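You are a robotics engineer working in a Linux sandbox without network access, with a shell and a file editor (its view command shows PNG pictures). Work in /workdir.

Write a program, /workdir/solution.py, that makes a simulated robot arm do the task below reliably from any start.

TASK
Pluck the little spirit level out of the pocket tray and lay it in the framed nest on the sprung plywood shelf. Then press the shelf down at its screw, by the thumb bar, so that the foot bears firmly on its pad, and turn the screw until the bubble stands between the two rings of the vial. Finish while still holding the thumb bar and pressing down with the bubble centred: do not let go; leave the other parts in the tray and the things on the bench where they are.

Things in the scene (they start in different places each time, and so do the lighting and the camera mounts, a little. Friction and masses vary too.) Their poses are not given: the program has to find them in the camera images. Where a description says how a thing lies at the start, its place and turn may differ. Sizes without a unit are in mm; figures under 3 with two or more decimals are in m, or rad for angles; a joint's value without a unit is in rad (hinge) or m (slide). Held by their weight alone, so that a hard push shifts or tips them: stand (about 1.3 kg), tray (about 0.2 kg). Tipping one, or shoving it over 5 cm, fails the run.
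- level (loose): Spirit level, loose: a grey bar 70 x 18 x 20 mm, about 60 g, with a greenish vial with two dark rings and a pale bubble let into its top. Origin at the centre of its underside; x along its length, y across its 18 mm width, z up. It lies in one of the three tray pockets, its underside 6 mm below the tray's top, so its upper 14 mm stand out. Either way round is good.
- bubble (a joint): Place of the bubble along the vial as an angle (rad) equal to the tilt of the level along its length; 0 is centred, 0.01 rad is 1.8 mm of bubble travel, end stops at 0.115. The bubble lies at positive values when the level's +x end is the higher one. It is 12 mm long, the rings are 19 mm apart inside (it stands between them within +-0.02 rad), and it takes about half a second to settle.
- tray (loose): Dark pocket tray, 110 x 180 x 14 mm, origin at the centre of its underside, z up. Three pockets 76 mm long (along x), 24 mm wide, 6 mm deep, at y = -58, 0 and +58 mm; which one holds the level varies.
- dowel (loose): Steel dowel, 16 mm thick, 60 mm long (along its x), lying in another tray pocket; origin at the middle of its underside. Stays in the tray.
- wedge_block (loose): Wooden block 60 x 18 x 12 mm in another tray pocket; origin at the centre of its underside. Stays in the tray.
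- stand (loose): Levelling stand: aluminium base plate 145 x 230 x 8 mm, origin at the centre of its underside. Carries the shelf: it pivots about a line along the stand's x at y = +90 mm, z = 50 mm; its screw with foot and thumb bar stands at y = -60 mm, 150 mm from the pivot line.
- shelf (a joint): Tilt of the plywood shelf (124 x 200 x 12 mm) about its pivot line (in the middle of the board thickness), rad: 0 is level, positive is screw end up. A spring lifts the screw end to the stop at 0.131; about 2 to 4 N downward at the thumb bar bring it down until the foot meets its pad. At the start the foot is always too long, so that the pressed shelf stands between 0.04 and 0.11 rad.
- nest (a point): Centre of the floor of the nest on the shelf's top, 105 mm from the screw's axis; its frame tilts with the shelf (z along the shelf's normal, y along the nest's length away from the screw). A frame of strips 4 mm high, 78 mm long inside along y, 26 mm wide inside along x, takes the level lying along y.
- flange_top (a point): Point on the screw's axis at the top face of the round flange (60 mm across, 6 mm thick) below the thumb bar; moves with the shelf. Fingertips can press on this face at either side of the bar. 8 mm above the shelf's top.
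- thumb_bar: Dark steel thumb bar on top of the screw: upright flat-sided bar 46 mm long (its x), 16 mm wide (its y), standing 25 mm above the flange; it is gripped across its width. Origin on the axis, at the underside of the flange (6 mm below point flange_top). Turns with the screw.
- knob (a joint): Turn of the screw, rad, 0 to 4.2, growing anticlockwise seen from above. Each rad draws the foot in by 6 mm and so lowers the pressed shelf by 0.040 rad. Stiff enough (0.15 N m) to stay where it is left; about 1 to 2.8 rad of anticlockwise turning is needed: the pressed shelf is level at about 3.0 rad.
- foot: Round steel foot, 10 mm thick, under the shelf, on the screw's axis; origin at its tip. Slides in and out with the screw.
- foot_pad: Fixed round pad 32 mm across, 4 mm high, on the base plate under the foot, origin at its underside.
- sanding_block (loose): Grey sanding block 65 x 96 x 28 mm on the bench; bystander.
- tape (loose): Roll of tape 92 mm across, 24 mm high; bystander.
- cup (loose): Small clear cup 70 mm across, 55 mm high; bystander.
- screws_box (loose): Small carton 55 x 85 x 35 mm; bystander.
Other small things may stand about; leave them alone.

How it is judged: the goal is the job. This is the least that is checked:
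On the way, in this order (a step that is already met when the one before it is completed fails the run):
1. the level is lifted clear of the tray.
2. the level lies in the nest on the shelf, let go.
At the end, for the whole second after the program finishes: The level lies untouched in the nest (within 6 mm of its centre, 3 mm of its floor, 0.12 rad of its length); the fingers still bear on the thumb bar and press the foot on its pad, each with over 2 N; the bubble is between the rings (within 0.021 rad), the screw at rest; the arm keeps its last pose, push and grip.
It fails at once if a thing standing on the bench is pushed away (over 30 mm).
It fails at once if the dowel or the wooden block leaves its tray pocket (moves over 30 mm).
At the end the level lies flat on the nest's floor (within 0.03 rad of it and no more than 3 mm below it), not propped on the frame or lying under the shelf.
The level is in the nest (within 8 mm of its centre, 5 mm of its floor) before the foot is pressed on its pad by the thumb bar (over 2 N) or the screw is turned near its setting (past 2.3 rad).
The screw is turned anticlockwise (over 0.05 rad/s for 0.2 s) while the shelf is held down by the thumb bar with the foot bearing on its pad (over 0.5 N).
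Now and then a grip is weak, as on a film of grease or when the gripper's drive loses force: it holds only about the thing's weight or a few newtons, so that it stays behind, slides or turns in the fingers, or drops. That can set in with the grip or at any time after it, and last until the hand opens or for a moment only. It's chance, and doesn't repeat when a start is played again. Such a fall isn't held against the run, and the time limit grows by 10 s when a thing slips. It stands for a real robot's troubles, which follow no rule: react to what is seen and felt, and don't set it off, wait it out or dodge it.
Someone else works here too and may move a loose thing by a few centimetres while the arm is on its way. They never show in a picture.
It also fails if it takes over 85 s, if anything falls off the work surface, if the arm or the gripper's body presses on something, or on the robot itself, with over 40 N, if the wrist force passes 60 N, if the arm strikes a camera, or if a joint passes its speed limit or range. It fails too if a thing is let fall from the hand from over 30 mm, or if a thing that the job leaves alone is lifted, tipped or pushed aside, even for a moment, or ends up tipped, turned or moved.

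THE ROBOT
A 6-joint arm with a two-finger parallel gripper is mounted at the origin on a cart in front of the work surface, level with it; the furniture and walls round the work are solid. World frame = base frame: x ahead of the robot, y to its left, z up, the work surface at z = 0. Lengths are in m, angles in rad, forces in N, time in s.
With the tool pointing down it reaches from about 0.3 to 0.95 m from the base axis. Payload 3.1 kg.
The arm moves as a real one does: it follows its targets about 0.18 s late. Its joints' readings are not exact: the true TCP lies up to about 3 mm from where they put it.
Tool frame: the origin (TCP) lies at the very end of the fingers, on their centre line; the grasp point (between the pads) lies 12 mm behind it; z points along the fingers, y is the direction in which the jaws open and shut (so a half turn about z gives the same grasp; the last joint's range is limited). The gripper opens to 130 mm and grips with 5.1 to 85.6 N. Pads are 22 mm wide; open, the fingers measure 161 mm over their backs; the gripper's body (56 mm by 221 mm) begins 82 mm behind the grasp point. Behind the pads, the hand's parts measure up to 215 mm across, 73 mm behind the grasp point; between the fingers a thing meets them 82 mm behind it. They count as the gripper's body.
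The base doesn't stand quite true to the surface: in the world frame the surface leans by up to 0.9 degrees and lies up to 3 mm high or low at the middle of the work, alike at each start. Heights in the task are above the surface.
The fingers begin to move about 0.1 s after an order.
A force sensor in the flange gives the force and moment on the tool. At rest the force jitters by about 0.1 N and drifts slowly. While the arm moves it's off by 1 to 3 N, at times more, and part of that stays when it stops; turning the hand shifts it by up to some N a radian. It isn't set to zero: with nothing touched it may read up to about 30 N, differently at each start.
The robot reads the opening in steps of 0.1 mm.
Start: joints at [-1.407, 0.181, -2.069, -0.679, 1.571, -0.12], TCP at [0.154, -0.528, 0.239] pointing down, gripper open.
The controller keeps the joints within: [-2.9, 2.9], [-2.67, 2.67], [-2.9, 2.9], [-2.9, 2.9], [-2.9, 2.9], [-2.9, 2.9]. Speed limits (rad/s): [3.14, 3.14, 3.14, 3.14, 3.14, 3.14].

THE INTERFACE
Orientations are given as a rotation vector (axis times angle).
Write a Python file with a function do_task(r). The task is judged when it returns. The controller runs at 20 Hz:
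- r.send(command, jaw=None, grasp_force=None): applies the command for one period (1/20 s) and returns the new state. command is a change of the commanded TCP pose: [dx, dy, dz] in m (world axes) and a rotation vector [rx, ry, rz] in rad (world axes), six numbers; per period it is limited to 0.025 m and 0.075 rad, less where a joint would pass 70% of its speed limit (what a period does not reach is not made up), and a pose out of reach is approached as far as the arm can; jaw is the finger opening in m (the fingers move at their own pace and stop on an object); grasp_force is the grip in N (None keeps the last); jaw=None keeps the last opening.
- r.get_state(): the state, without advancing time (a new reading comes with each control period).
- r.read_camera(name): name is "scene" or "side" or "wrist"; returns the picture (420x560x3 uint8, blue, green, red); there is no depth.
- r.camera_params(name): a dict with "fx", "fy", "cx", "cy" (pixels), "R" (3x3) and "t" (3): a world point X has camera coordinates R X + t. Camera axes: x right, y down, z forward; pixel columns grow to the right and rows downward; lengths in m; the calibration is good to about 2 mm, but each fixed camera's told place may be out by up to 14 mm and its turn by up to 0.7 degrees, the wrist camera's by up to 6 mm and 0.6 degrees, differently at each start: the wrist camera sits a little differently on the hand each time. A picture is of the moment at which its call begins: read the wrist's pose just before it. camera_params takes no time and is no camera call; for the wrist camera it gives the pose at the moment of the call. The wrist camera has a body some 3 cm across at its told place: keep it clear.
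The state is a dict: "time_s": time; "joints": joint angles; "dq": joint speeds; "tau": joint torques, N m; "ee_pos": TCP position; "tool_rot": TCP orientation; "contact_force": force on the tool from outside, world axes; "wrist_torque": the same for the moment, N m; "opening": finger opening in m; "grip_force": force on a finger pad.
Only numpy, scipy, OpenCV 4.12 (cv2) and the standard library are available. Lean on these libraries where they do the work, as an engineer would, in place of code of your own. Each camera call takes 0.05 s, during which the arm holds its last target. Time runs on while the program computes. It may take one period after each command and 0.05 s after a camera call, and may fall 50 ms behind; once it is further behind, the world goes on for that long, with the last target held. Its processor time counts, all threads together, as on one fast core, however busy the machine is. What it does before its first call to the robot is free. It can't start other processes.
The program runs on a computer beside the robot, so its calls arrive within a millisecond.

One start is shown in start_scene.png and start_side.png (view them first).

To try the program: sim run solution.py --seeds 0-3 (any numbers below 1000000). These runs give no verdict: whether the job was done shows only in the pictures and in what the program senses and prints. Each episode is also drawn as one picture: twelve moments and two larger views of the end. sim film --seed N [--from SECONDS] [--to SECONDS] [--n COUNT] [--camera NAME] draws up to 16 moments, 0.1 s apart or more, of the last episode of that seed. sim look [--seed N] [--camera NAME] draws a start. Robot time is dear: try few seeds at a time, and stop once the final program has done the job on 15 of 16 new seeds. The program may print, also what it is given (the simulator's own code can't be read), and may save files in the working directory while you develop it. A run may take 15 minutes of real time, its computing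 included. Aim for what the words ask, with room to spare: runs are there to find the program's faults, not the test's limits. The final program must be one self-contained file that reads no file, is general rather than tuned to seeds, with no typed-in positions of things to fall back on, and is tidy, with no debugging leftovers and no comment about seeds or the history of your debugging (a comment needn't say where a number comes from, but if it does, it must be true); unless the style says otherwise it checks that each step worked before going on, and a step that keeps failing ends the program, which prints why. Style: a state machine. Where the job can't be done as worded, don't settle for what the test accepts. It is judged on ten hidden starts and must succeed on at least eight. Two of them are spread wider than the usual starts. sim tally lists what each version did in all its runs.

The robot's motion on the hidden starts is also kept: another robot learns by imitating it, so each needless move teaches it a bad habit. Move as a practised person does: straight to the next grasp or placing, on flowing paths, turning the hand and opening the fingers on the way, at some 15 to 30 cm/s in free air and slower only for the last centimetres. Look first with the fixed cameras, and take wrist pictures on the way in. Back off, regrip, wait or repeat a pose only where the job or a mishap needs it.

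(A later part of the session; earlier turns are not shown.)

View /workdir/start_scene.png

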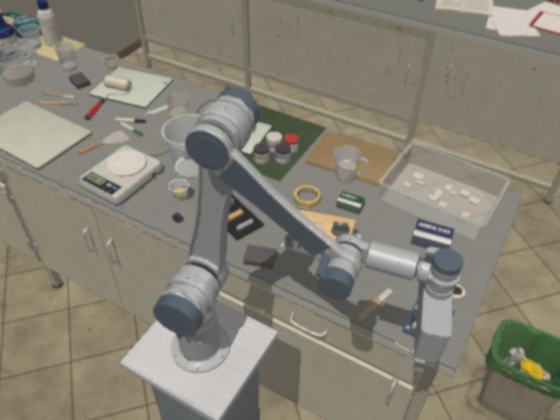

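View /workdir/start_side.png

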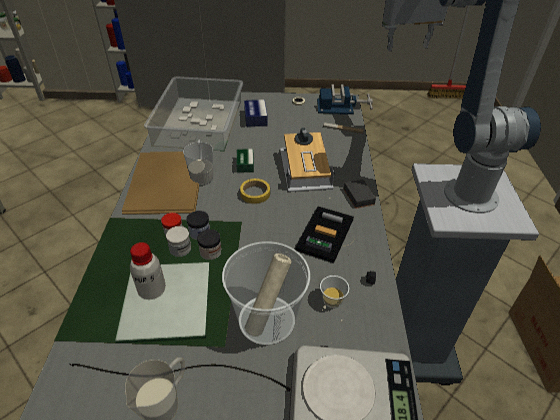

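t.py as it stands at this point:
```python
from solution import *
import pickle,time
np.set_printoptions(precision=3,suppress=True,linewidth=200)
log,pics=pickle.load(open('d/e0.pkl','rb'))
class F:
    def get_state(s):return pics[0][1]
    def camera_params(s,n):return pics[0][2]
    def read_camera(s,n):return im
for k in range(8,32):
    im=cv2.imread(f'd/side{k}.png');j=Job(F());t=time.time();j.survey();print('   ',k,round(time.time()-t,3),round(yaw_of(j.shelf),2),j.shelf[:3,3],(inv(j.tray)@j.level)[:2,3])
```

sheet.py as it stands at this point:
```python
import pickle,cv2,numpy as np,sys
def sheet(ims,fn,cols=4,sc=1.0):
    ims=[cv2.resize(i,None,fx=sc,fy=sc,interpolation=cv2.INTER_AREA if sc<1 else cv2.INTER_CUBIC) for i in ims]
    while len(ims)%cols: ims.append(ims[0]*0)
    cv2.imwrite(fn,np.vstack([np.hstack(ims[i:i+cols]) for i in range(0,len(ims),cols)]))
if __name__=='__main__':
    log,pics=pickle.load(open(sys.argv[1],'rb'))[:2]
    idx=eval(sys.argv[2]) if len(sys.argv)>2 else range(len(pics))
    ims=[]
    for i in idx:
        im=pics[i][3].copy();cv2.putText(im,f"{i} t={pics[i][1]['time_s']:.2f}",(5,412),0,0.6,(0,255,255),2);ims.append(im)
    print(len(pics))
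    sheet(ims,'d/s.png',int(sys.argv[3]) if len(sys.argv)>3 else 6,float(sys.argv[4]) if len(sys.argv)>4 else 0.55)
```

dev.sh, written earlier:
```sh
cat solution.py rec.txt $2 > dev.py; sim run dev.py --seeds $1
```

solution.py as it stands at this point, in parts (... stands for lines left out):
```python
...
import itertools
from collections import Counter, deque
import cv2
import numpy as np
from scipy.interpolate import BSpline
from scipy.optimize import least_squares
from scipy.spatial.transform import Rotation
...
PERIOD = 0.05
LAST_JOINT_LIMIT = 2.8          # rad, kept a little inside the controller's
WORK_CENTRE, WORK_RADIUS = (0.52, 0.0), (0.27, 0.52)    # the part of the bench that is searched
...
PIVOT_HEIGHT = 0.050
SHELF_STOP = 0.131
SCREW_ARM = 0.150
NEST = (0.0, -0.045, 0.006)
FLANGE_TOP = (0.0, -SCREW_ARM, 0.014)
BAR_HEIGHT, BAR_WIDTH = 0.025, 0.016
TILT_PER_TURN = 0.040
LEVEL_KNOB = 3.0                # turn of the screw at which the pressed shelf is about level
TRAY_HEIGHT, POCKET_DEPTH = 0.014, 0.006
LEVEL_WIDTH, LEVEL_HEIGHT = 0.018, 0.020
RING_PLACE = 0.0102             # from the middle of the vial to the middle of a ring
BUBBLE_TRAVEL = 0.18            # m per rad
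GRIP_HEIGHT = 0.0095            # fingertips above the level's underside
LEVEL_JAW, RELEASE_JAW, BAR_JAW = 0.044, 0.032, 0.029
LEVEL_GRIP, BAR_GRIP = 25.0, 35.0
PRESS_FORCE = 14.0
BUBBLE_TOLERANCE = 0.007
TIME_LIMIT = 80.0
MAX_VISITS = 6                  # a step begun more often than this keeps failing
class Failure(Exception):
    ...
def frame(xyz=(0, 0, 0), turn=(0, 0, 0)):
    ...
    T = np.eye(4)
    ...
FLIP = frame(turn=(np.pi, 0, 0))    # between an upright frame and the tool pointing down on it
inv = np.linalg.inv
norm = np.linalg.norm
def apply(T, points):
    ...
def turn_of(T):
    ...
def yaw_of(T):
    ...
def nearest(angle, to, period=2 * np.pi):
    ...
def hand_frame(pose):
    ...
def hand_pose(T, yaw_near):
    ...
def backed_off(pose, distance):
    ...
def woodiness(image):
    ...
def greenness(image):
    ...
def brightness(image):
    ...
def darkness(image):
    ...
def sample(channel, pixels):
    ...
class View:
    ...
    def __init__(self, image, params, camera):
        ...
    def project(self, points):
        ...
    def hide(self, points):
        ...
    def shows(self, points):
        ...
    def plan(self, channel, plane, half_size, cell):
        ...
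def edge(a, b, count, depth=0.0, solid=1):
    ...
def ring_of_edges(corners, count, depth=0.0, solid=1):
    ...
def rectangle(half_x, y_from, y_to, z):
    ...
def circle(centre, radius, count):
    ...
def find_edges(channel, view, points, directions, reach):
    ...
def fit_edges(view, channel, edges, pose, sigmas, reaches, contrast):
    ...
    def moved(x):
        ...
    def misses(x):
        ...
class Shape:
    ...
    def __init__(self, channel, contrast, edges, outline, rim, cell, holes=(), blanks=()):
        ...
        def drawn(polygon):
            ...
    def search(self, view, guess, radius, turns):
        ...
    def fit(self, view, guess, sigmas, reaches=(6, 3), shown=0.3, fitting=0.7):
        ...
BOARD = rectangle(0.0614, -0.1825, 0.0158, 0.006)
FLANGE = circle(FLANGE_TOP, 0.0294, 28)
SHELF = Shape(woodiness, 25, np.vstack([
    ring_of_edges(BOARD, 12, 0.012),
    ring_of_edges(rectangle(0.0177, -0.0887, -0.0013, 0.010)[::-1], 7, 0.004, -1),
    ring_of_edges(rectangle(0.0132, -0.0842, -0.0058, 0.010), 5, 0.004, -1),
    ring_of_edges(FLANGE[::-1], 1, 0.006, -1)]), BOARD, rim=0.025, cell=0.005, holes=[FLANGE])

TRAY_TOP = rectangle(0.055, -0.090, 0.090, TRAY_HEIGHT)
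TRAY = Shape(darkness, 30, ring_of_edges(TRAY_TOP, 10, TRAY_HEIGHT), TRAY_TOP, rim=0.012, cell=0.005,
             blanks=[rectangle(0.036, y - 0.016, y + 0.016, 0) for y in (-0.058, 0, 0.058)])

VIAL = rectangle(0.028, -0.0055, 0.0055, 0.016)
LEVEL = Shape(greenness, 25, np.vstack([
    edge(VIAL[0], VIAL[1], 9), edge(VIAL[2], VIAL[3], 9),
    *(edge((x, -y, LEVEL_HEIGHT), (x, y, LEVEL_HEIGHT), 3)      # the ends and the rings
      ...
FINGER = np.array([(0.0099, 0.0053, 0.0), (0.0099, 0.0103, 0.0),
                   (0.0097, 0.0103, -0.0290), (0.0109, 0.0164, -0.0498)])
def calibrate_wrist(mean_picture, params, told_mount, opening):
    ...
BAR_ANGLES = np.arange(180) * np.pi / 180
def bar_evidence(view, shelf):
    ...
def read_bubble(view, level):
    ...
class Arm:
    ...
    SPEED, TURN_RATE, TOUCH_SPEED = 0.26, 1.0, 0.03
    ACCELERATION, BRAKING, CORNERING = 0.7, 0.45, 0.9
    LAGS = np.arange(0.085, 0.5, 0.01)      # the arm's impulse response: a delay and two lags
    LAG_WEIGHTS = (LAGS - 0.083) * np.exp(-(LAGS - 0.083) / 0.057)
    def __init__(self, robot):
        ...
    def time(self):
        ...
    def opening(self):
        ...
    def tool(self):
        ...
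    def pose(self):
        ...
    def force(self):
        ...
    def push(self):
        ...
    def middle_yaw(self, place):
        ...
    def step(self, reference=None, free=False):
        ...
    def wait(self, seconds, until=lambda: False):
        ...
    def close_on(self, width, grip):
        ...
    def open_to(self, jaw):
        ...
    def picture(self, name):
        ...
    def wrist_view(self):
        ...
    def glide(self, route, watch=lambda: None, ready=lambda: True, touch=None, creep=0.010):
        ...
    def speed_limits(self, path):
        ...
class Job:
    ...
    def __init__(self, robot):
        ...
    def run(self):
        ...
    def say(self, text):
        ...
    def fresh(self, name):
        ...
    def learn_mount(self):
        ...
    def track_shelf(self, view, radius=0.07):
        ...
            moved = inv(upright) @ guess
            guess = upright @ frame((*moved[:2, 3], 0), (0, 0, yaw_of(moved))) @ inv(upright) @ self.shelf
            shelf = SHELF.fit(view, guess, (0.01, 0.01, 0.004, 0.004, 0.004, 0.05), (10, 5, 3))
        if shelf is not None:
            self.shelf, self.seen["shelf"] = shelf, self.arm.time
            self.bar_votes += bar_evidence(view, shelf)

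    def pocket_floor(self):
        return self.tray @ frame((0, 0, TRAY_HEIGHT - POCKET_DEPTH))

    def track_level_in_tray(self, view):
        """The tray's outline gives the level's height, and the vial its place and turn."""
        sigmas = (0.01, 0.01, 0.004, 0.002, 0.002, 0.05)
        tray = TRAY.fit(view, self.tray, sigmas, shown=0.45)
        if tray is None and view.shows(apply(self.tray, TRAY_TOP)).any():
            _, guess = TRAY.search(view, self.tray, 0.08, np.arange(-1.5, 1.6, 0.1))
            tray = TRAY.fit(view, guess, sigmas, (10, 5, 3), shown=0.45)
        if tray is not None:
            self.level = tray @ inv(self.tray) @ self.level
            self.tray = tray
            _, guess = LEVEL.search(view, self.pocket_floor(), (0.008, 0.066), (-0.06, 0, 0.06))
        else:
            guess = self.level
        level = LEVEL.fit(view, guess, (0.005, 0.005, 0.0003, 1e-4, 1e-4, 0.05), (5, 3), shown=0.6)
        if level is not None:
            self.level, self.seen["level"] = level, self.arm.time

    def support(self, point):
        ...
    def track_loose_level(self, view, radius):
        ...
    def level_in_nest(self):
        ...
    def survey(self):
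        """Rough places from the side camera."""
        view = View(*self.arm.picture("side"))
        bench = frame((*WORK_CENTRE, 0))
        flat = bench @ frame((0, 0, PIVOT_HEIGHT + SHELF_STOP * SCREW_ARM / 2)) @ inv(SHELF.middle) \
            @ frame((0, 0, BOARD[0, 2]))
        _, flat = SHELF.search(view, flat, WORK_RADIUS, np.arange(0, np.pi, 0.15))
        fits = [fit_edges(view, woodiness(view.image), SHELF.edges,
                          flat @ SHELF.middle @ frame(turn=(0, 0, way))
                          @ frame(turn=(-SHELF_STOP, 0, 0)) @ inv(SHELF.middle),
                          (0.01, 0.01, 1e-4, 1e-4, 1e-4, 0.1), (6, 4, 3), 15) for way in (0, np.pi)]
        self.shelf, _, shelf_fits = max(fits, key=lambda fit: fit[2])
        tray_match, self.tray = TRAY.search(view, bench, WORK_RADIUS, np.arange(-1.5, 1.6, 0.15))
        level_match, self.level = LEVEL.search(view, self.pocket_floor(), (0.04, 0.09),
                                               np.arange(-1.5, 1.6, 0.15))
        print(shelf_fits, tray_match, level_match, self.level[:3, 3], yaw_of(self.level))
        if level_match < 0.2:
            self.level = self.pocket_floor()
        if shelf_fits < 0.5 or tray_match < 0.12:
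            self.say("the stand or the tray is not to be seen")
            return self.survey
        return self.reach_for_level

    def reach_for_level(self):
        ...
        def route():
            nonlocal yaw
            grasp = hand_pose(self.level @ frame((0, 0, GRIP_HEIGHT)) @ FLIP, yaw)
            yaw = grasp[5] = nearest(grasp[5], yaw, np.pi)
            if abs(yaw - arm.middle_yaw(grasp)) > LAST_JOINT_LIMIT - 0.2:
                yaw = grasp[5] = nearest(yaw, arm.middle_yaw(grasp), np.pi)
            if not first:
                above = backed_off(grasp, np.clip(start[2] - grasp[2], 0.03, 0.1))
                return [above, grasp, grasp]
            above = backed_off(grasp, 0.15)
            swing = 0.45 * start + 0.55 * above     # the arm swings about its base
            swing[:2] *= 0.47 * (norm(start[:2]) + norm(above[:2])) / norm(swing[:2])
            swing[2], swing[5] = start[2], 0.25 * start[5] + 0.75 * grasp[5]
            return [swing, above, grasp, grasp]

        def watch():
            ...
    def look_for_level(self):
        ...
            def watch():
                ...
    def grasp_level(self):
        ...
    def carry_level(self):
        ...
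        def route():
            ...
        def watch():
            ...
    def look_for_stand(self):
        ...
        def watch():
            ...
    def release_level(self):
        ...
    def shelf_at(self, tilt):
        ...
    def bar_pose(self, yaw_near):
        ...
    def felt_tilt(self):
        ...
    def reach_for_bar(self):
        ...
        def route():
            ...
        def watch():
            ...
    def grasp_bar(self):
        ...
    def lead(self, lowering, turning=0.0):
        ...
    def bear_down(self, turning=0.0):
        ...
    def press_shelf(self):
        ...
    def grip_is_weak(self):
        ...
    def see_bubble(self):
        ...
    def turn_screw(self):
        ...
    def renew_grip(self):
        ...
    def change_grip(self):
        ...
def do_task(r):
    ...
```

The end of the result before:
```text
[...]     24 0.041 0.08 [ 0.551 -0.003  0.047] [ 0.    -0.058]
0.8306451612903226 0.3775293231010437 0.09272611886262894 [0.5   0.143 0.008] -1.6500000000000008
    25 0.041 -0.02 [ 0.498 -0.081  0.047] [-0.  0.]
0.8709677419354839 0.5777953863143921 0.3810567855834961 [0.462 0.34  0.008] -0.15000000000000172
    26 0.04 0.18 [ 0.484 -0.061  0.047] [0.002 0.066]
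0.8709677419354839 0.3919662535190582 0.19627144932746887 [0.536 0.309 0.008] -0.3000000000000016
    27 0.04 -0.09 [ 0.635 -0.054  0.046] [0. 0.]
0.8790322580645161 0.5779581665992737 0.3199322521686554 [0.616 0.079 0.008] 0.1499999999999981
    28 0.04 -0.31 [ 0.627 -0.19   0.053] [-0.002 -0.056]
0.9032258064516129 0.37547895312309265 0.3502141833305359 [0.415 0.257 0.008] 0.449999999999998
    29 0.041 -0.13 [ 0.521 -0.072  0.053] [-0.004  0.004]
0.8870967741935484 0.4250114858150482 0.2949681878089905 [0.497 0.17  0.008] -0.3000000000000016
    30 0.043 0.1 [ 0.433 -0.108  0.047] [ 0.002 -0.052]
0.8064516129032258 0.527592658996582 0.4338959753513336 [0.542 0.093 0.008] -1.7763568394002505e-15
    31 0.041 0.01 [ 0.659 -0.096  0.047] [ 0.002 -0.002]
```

```bash
cd /workdir; python3 - <<'E'
s=open('solution.py').read()
s=s.replace("0.0113","0.0112")
a=s.index("        tray_match, self.tray = TRAY.search");b=s.index("        if shelf_fits < 0.5")
s=s[:a]+'''        matches = []
        for turns in np.arange(-1.5, 1.6, 0.13).reshape(6, -1):
            tray_match, tray = TRAY.search(view, bench, WORK_RADIUS, turns)
            level_match, level = LEVEL.search(view, tray @ POCKET_FLOOR, (0.012, 0.075), (-0.1, 0, 0.1))
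            matches.append((tray_match + level_match, tray,
                            level if level_match > 0.15 else tray @ POCKET_FLOOR))
        tray_match, self.tray, self.level = max(matches, key=lambda match: match[0])
        print(shelf_fits, tray_match, self.level[:3, 3], yaw_of(self.level))
'''+s[b:]
s=s.replace('''    def pocket_floor(self):
        return self.tray @ frame((0, 0, TRAY_HEIGHT - POCKET_DEPTH))

''','').replace("self.pocket_floor()","self.tray @ POCKET_FLOOR")
s=s.replace("TRAY_TOP = rect","POCKET_FLOOR = frame((0, 0, TRAY_HEIGHT - POCKET_DEPTH))\nTRAY_TOP = rect")
s=s.replace('''            yaw = grasp[5] = nearest(grasp[5], yaw, np.pi)
            if abs(yaw - arm.middle_yaw(grasp)) > LAST_JOINT_LIMIT - 0.2:
''','''            yaw = grasp[5] = nearest(grasp[5], yaw, np.pi)
            if abs(yaw - arm.middle_yaw(grasp)) > (1.9 if first else LAST_JOINT_LIMIT - 0.2):
''')
open('solution.py','w').write(s)
E
python3 t.py | paste - -; bash dev.sh 27; bash dev.sh 16
```

```text
0.9032258064516129 0.5202403664588928 [0.536 0.236 0.008] -0.10000000000000109	    8 0.087 0.26 [ 0.488 -0.13   0.047] [0.    0.006]
0.8629032258064516 0.839868575334549 [0.578 0.18  0.008] 0.4499999999999984	    9 0.079 0.21 [ 0.61  -0.18   0.047] [0.002 0.066]
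0.8145161290322581 0.7610284090042114 [0.5   0.092 0.008] 0.05999999999999873	    10 0.086 -0.22 [ 0.599 -0.09   0.052] [-0.     0.002]
0.8951612903225806 0.7094321548938751 [0.507 0.154 0.008] -0.7200000000000006	    11 0.089 -0.31 [ 0.669 -0.099  0.053] [0.006 0.064]
0.9112903225806451 0.9973432719707489 [0.417 0.259 0.008] 0.18999999999999861	    12 0.086 -0.19 [ 0.586 -0.005  0.052] [-0.002  0.004]
0.9032258064516129 0.8691074550151825 [0.373 0.197 0.008] 0.02999999999999882	    13 0.087 -0.11 [ 0.634 -0.034  0.046] [ 0.002 -0.058]
0.8064516129032258 0.8723607957363129 [0.446 0.288 0.008] 0.4499999999999984	    14 0.084 0.29 [ 0.487 -0.047  0.051] [ 0.    -0.002]
0.9032258064516129 0.9971534311771393 [0.487 0.074 0.008] -0.07000000000000117	    15 0.082 -0.24 [ 0.669 -0.011  0.053] [0.002 0.004]
0.8951612903225806 0.7935372889041901 [0.518 0.262 0.008] 0.8399999999999981	    16 0.083 -0.04 [ 0.667 -0.149  0.046] [ 0.    -0.004]
0.8467741935483871 0.9434876441955566 [0.463 0.26  0.008] 0.18999999999999861	    17 0.087 -0.03 [ 0.661 -0.164  0.047] [0.    0.066]
0.8629032258064516 0.7389423251152039 [0.536 0.244 0.008] 0.3199999999999985	    18 0.087 -0.24 [ 0.498 -0.164  0.054] [0.002 0.004]
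0.8629032258064516 1.012779951095581 [0.531 0.207 0.008] 0.05999999999999873	    19 0.088 -0.27 [ 0.528 -0.086  0.052] [0.    0.062]
0.8548387096774194 0.8421933352947235 [0.576 0.126 0.008] 0.05999999999999873	    20 0.083 0.05 [ 0.63  -0.168  0.046] [0.    0.066]
0.7983870967741935 1.025533765554428 [0.512 0.199 0.008] -0.20000000000000107	    21 0.081 -0.21 [ 0.715 -0.092  0.052] [0.   0.06]
0.8870967741935484 0.5046340674161911 [0.546 0.31  0.008] 0.05999999999999873	    22 0.082 0.16 [ 0.589 -0.062  0.047] [-0.01   0.066]
0.9112903225806451 1.0058712661266327 [0.478 0.287 0.008] -0.33000000000000096	    23 0.081 -0.23 [0.575 0.07  0.052] [-0.002  0.06 ]
0.9032258064516129 0.9658849239349365 [0.508 0.122 0.008] 0.15999999999999873	    24 0.072 0.08 [ 0.551 -0.003  0.047] [ 0.    -0.058]
0.8306451612903226 0.6755312085151672 [0.516 0.135 0.008] 0.4499999999999984	    25 0.077 -0.02 [ 0.498 -0.081  0.047] [-0.008  0.004]
0.8709677419354839 0.9846001267433167 [0.463 0.34  0.008] -0.20000000000000107	    26 0.075 0.18 [ 0.484 -0.061  0.047] [0.    0.066]
0.8709677419354839 0.5920983552932739 [0.535 0.309 0.008] -0.30000000000000104	    27 0.074 -0.09 [ 0.635 -0.054  0.046] [0.002 0.066]
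0.8790322580645161 0.8790676295757294 [0.615 0.078 0.008] 0.15999999999999873	    28 0.071 -0.31 [ 0.627 -0.19   0.053] [ 0.002 -0.052]
0.9032258064516129 0.7256931364536285 [0.415 0.257 0.008] 0.4499999999999984	    29 0.075 -0.13 [ 0.521 -0.072  0.053] [-0.004  0.004]
0.8870967741935484 0.716023325920105 [0.497 0.17  0.008] -0.33000000000000096	    30 0.077 0.1 [ 0.433 -0.108  0.047] [ 0.004 -0.052]
0.8064516129032258 1.002313643693924 [0.542 0.093 0.008] -0.07000000000000117	    31 0.068 0.01 [ 0.659 -0.096  0.047] [ 0.002 -0.002]
seed 27: stopped at 4.48 s: the force at the wrist passed 60 N (4.48 s)
  peaks (forces smoothed over 0.04 s; joint_speed as a share of its limit): {'wrist_N': 70.55, 'joint_speed': 0.41}; upsets: ['stand was moved 32 mm at 2.3 s']
  printed:
     0.00 s  survey
    0.8064516129032258 0.607179194688797 [0.5281 0.3468 0.008 ] -0.33000000000000096
     0.00 s  reach_for_level
seed 27 drawn, picture: /workdir/pics/film_5_27.png
1 run
seed 16: ran (20.85 s, 0.05 s of it while the program computed)
  peaks (forces smoothed over 0.04 s; joint_speed as a share of its limit): {'wrist_N': 24.11, 'joint_speed': 0.38}; upsets: ['stand was moved 20 mm at 7.1 s']
  printed:
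     0.00 s  survey
    0.8306451612903226 0.8145788311958313 [0.5159 0.2828 0.008 ] 0.7099999999999982
     0.00 s  reach_for_level
    arrived [ 0.0792 -0.0101 -0.1745] [0.5066 0.295  0.0081] [ 0.0001 -0.0008  0.0094]
     5.10 s  grasp_level
     5.35 s  carry_level
    arrived 0.3881347672102505 [0.0013 0.0003 0.0011]
     9.00 s  release_level
     9.20 s  reach_for_bar
    [ 0.0016 -0.0454  0.0069] -1.572990967758881
    unsure 0.8028514559173915 0.5484462752938271 0.08445997813748733 [ 0.6397 -0.1057  0.0451]
    12.10 s  did not get to the thumb bar (unsure)
    12.10 s  reach_for_bar
    arrived 0.7853981633974483 0.6130938977003098 1.8473225263276092 [ 0.6407 -0.1058  0.046 ]
    13.85 s  grasp_bar
    14.05 s  press_shelf
    0.08858407346410208 0.0914038171009269 [-2.9669 -0.0112 12.334 ]
    15.00 s  turn_screw
    17.45 k=2.77 0.0175 [ 3.6 -0.7 14. ] None
    17.65 k=2.87 0.0117 [ 4.5 -0.5 13.9] 0.008333333333333333
    17.85 k=2.93 0.0077 [ 3.8 -0.3 14. ] 0.0025000000000000005
    18.05 k=2.90 0.0058 [ 3.7  0.  14.2] 0.0
    18.25 k=2.85 0.0059 [ 3.6 -0.3 14.9] -0.0016666666666666666
    18.45 k=2.82 0.0066 [ 1.5  1.2 18.4] -0.0016666666666666666
    18.65 k=2.81 0.0071 [ 0.7  1.4 21.2] 0.0
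    18.85 k=2.80 0.0075 [-0.2  1.2 21.9] 0.0
    19.05 k=2.79 0.0076 [-0.4  1.7 22.6] 0.0
    19.25 k=2.79 0.0080 [ 0.1  1.5 22.6] 0.0016666666666666666
    19.45 k=2.79 0.0084 [ 0.2  1.4 21.3] 0.0016666666666666666
    19.45 s  done: bubble at +0.002 rad, pressing with 21 N
    saved 2
seed 16 drawn, picture: /workdir/pics/film_6_16.png
1 run
```

View /workdir/pics/film_5_27.png

```bash
cd /workdir; sim film --seed 27 --from 3.7 --to 4.5 --n 8 --camera side; python3 sheet.py d/e2.pkl "list(range(42,62))+[-11,-10,-9,-1]" 6 0.56
```

View /workdir/d/s.png

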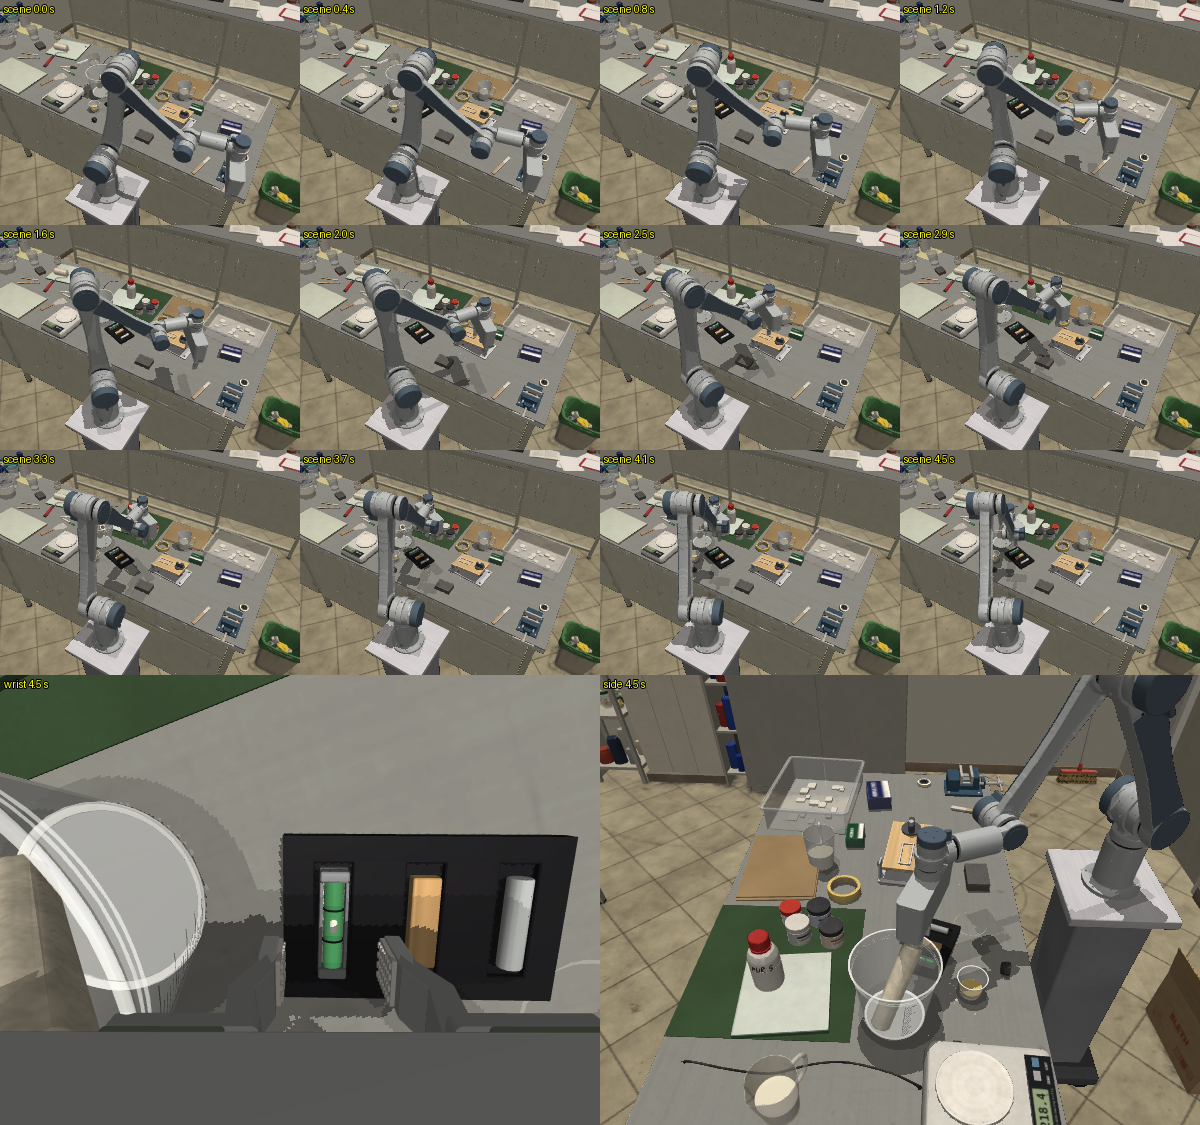

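```text
picture: /workdir/pics/part_0_27.png
77
```

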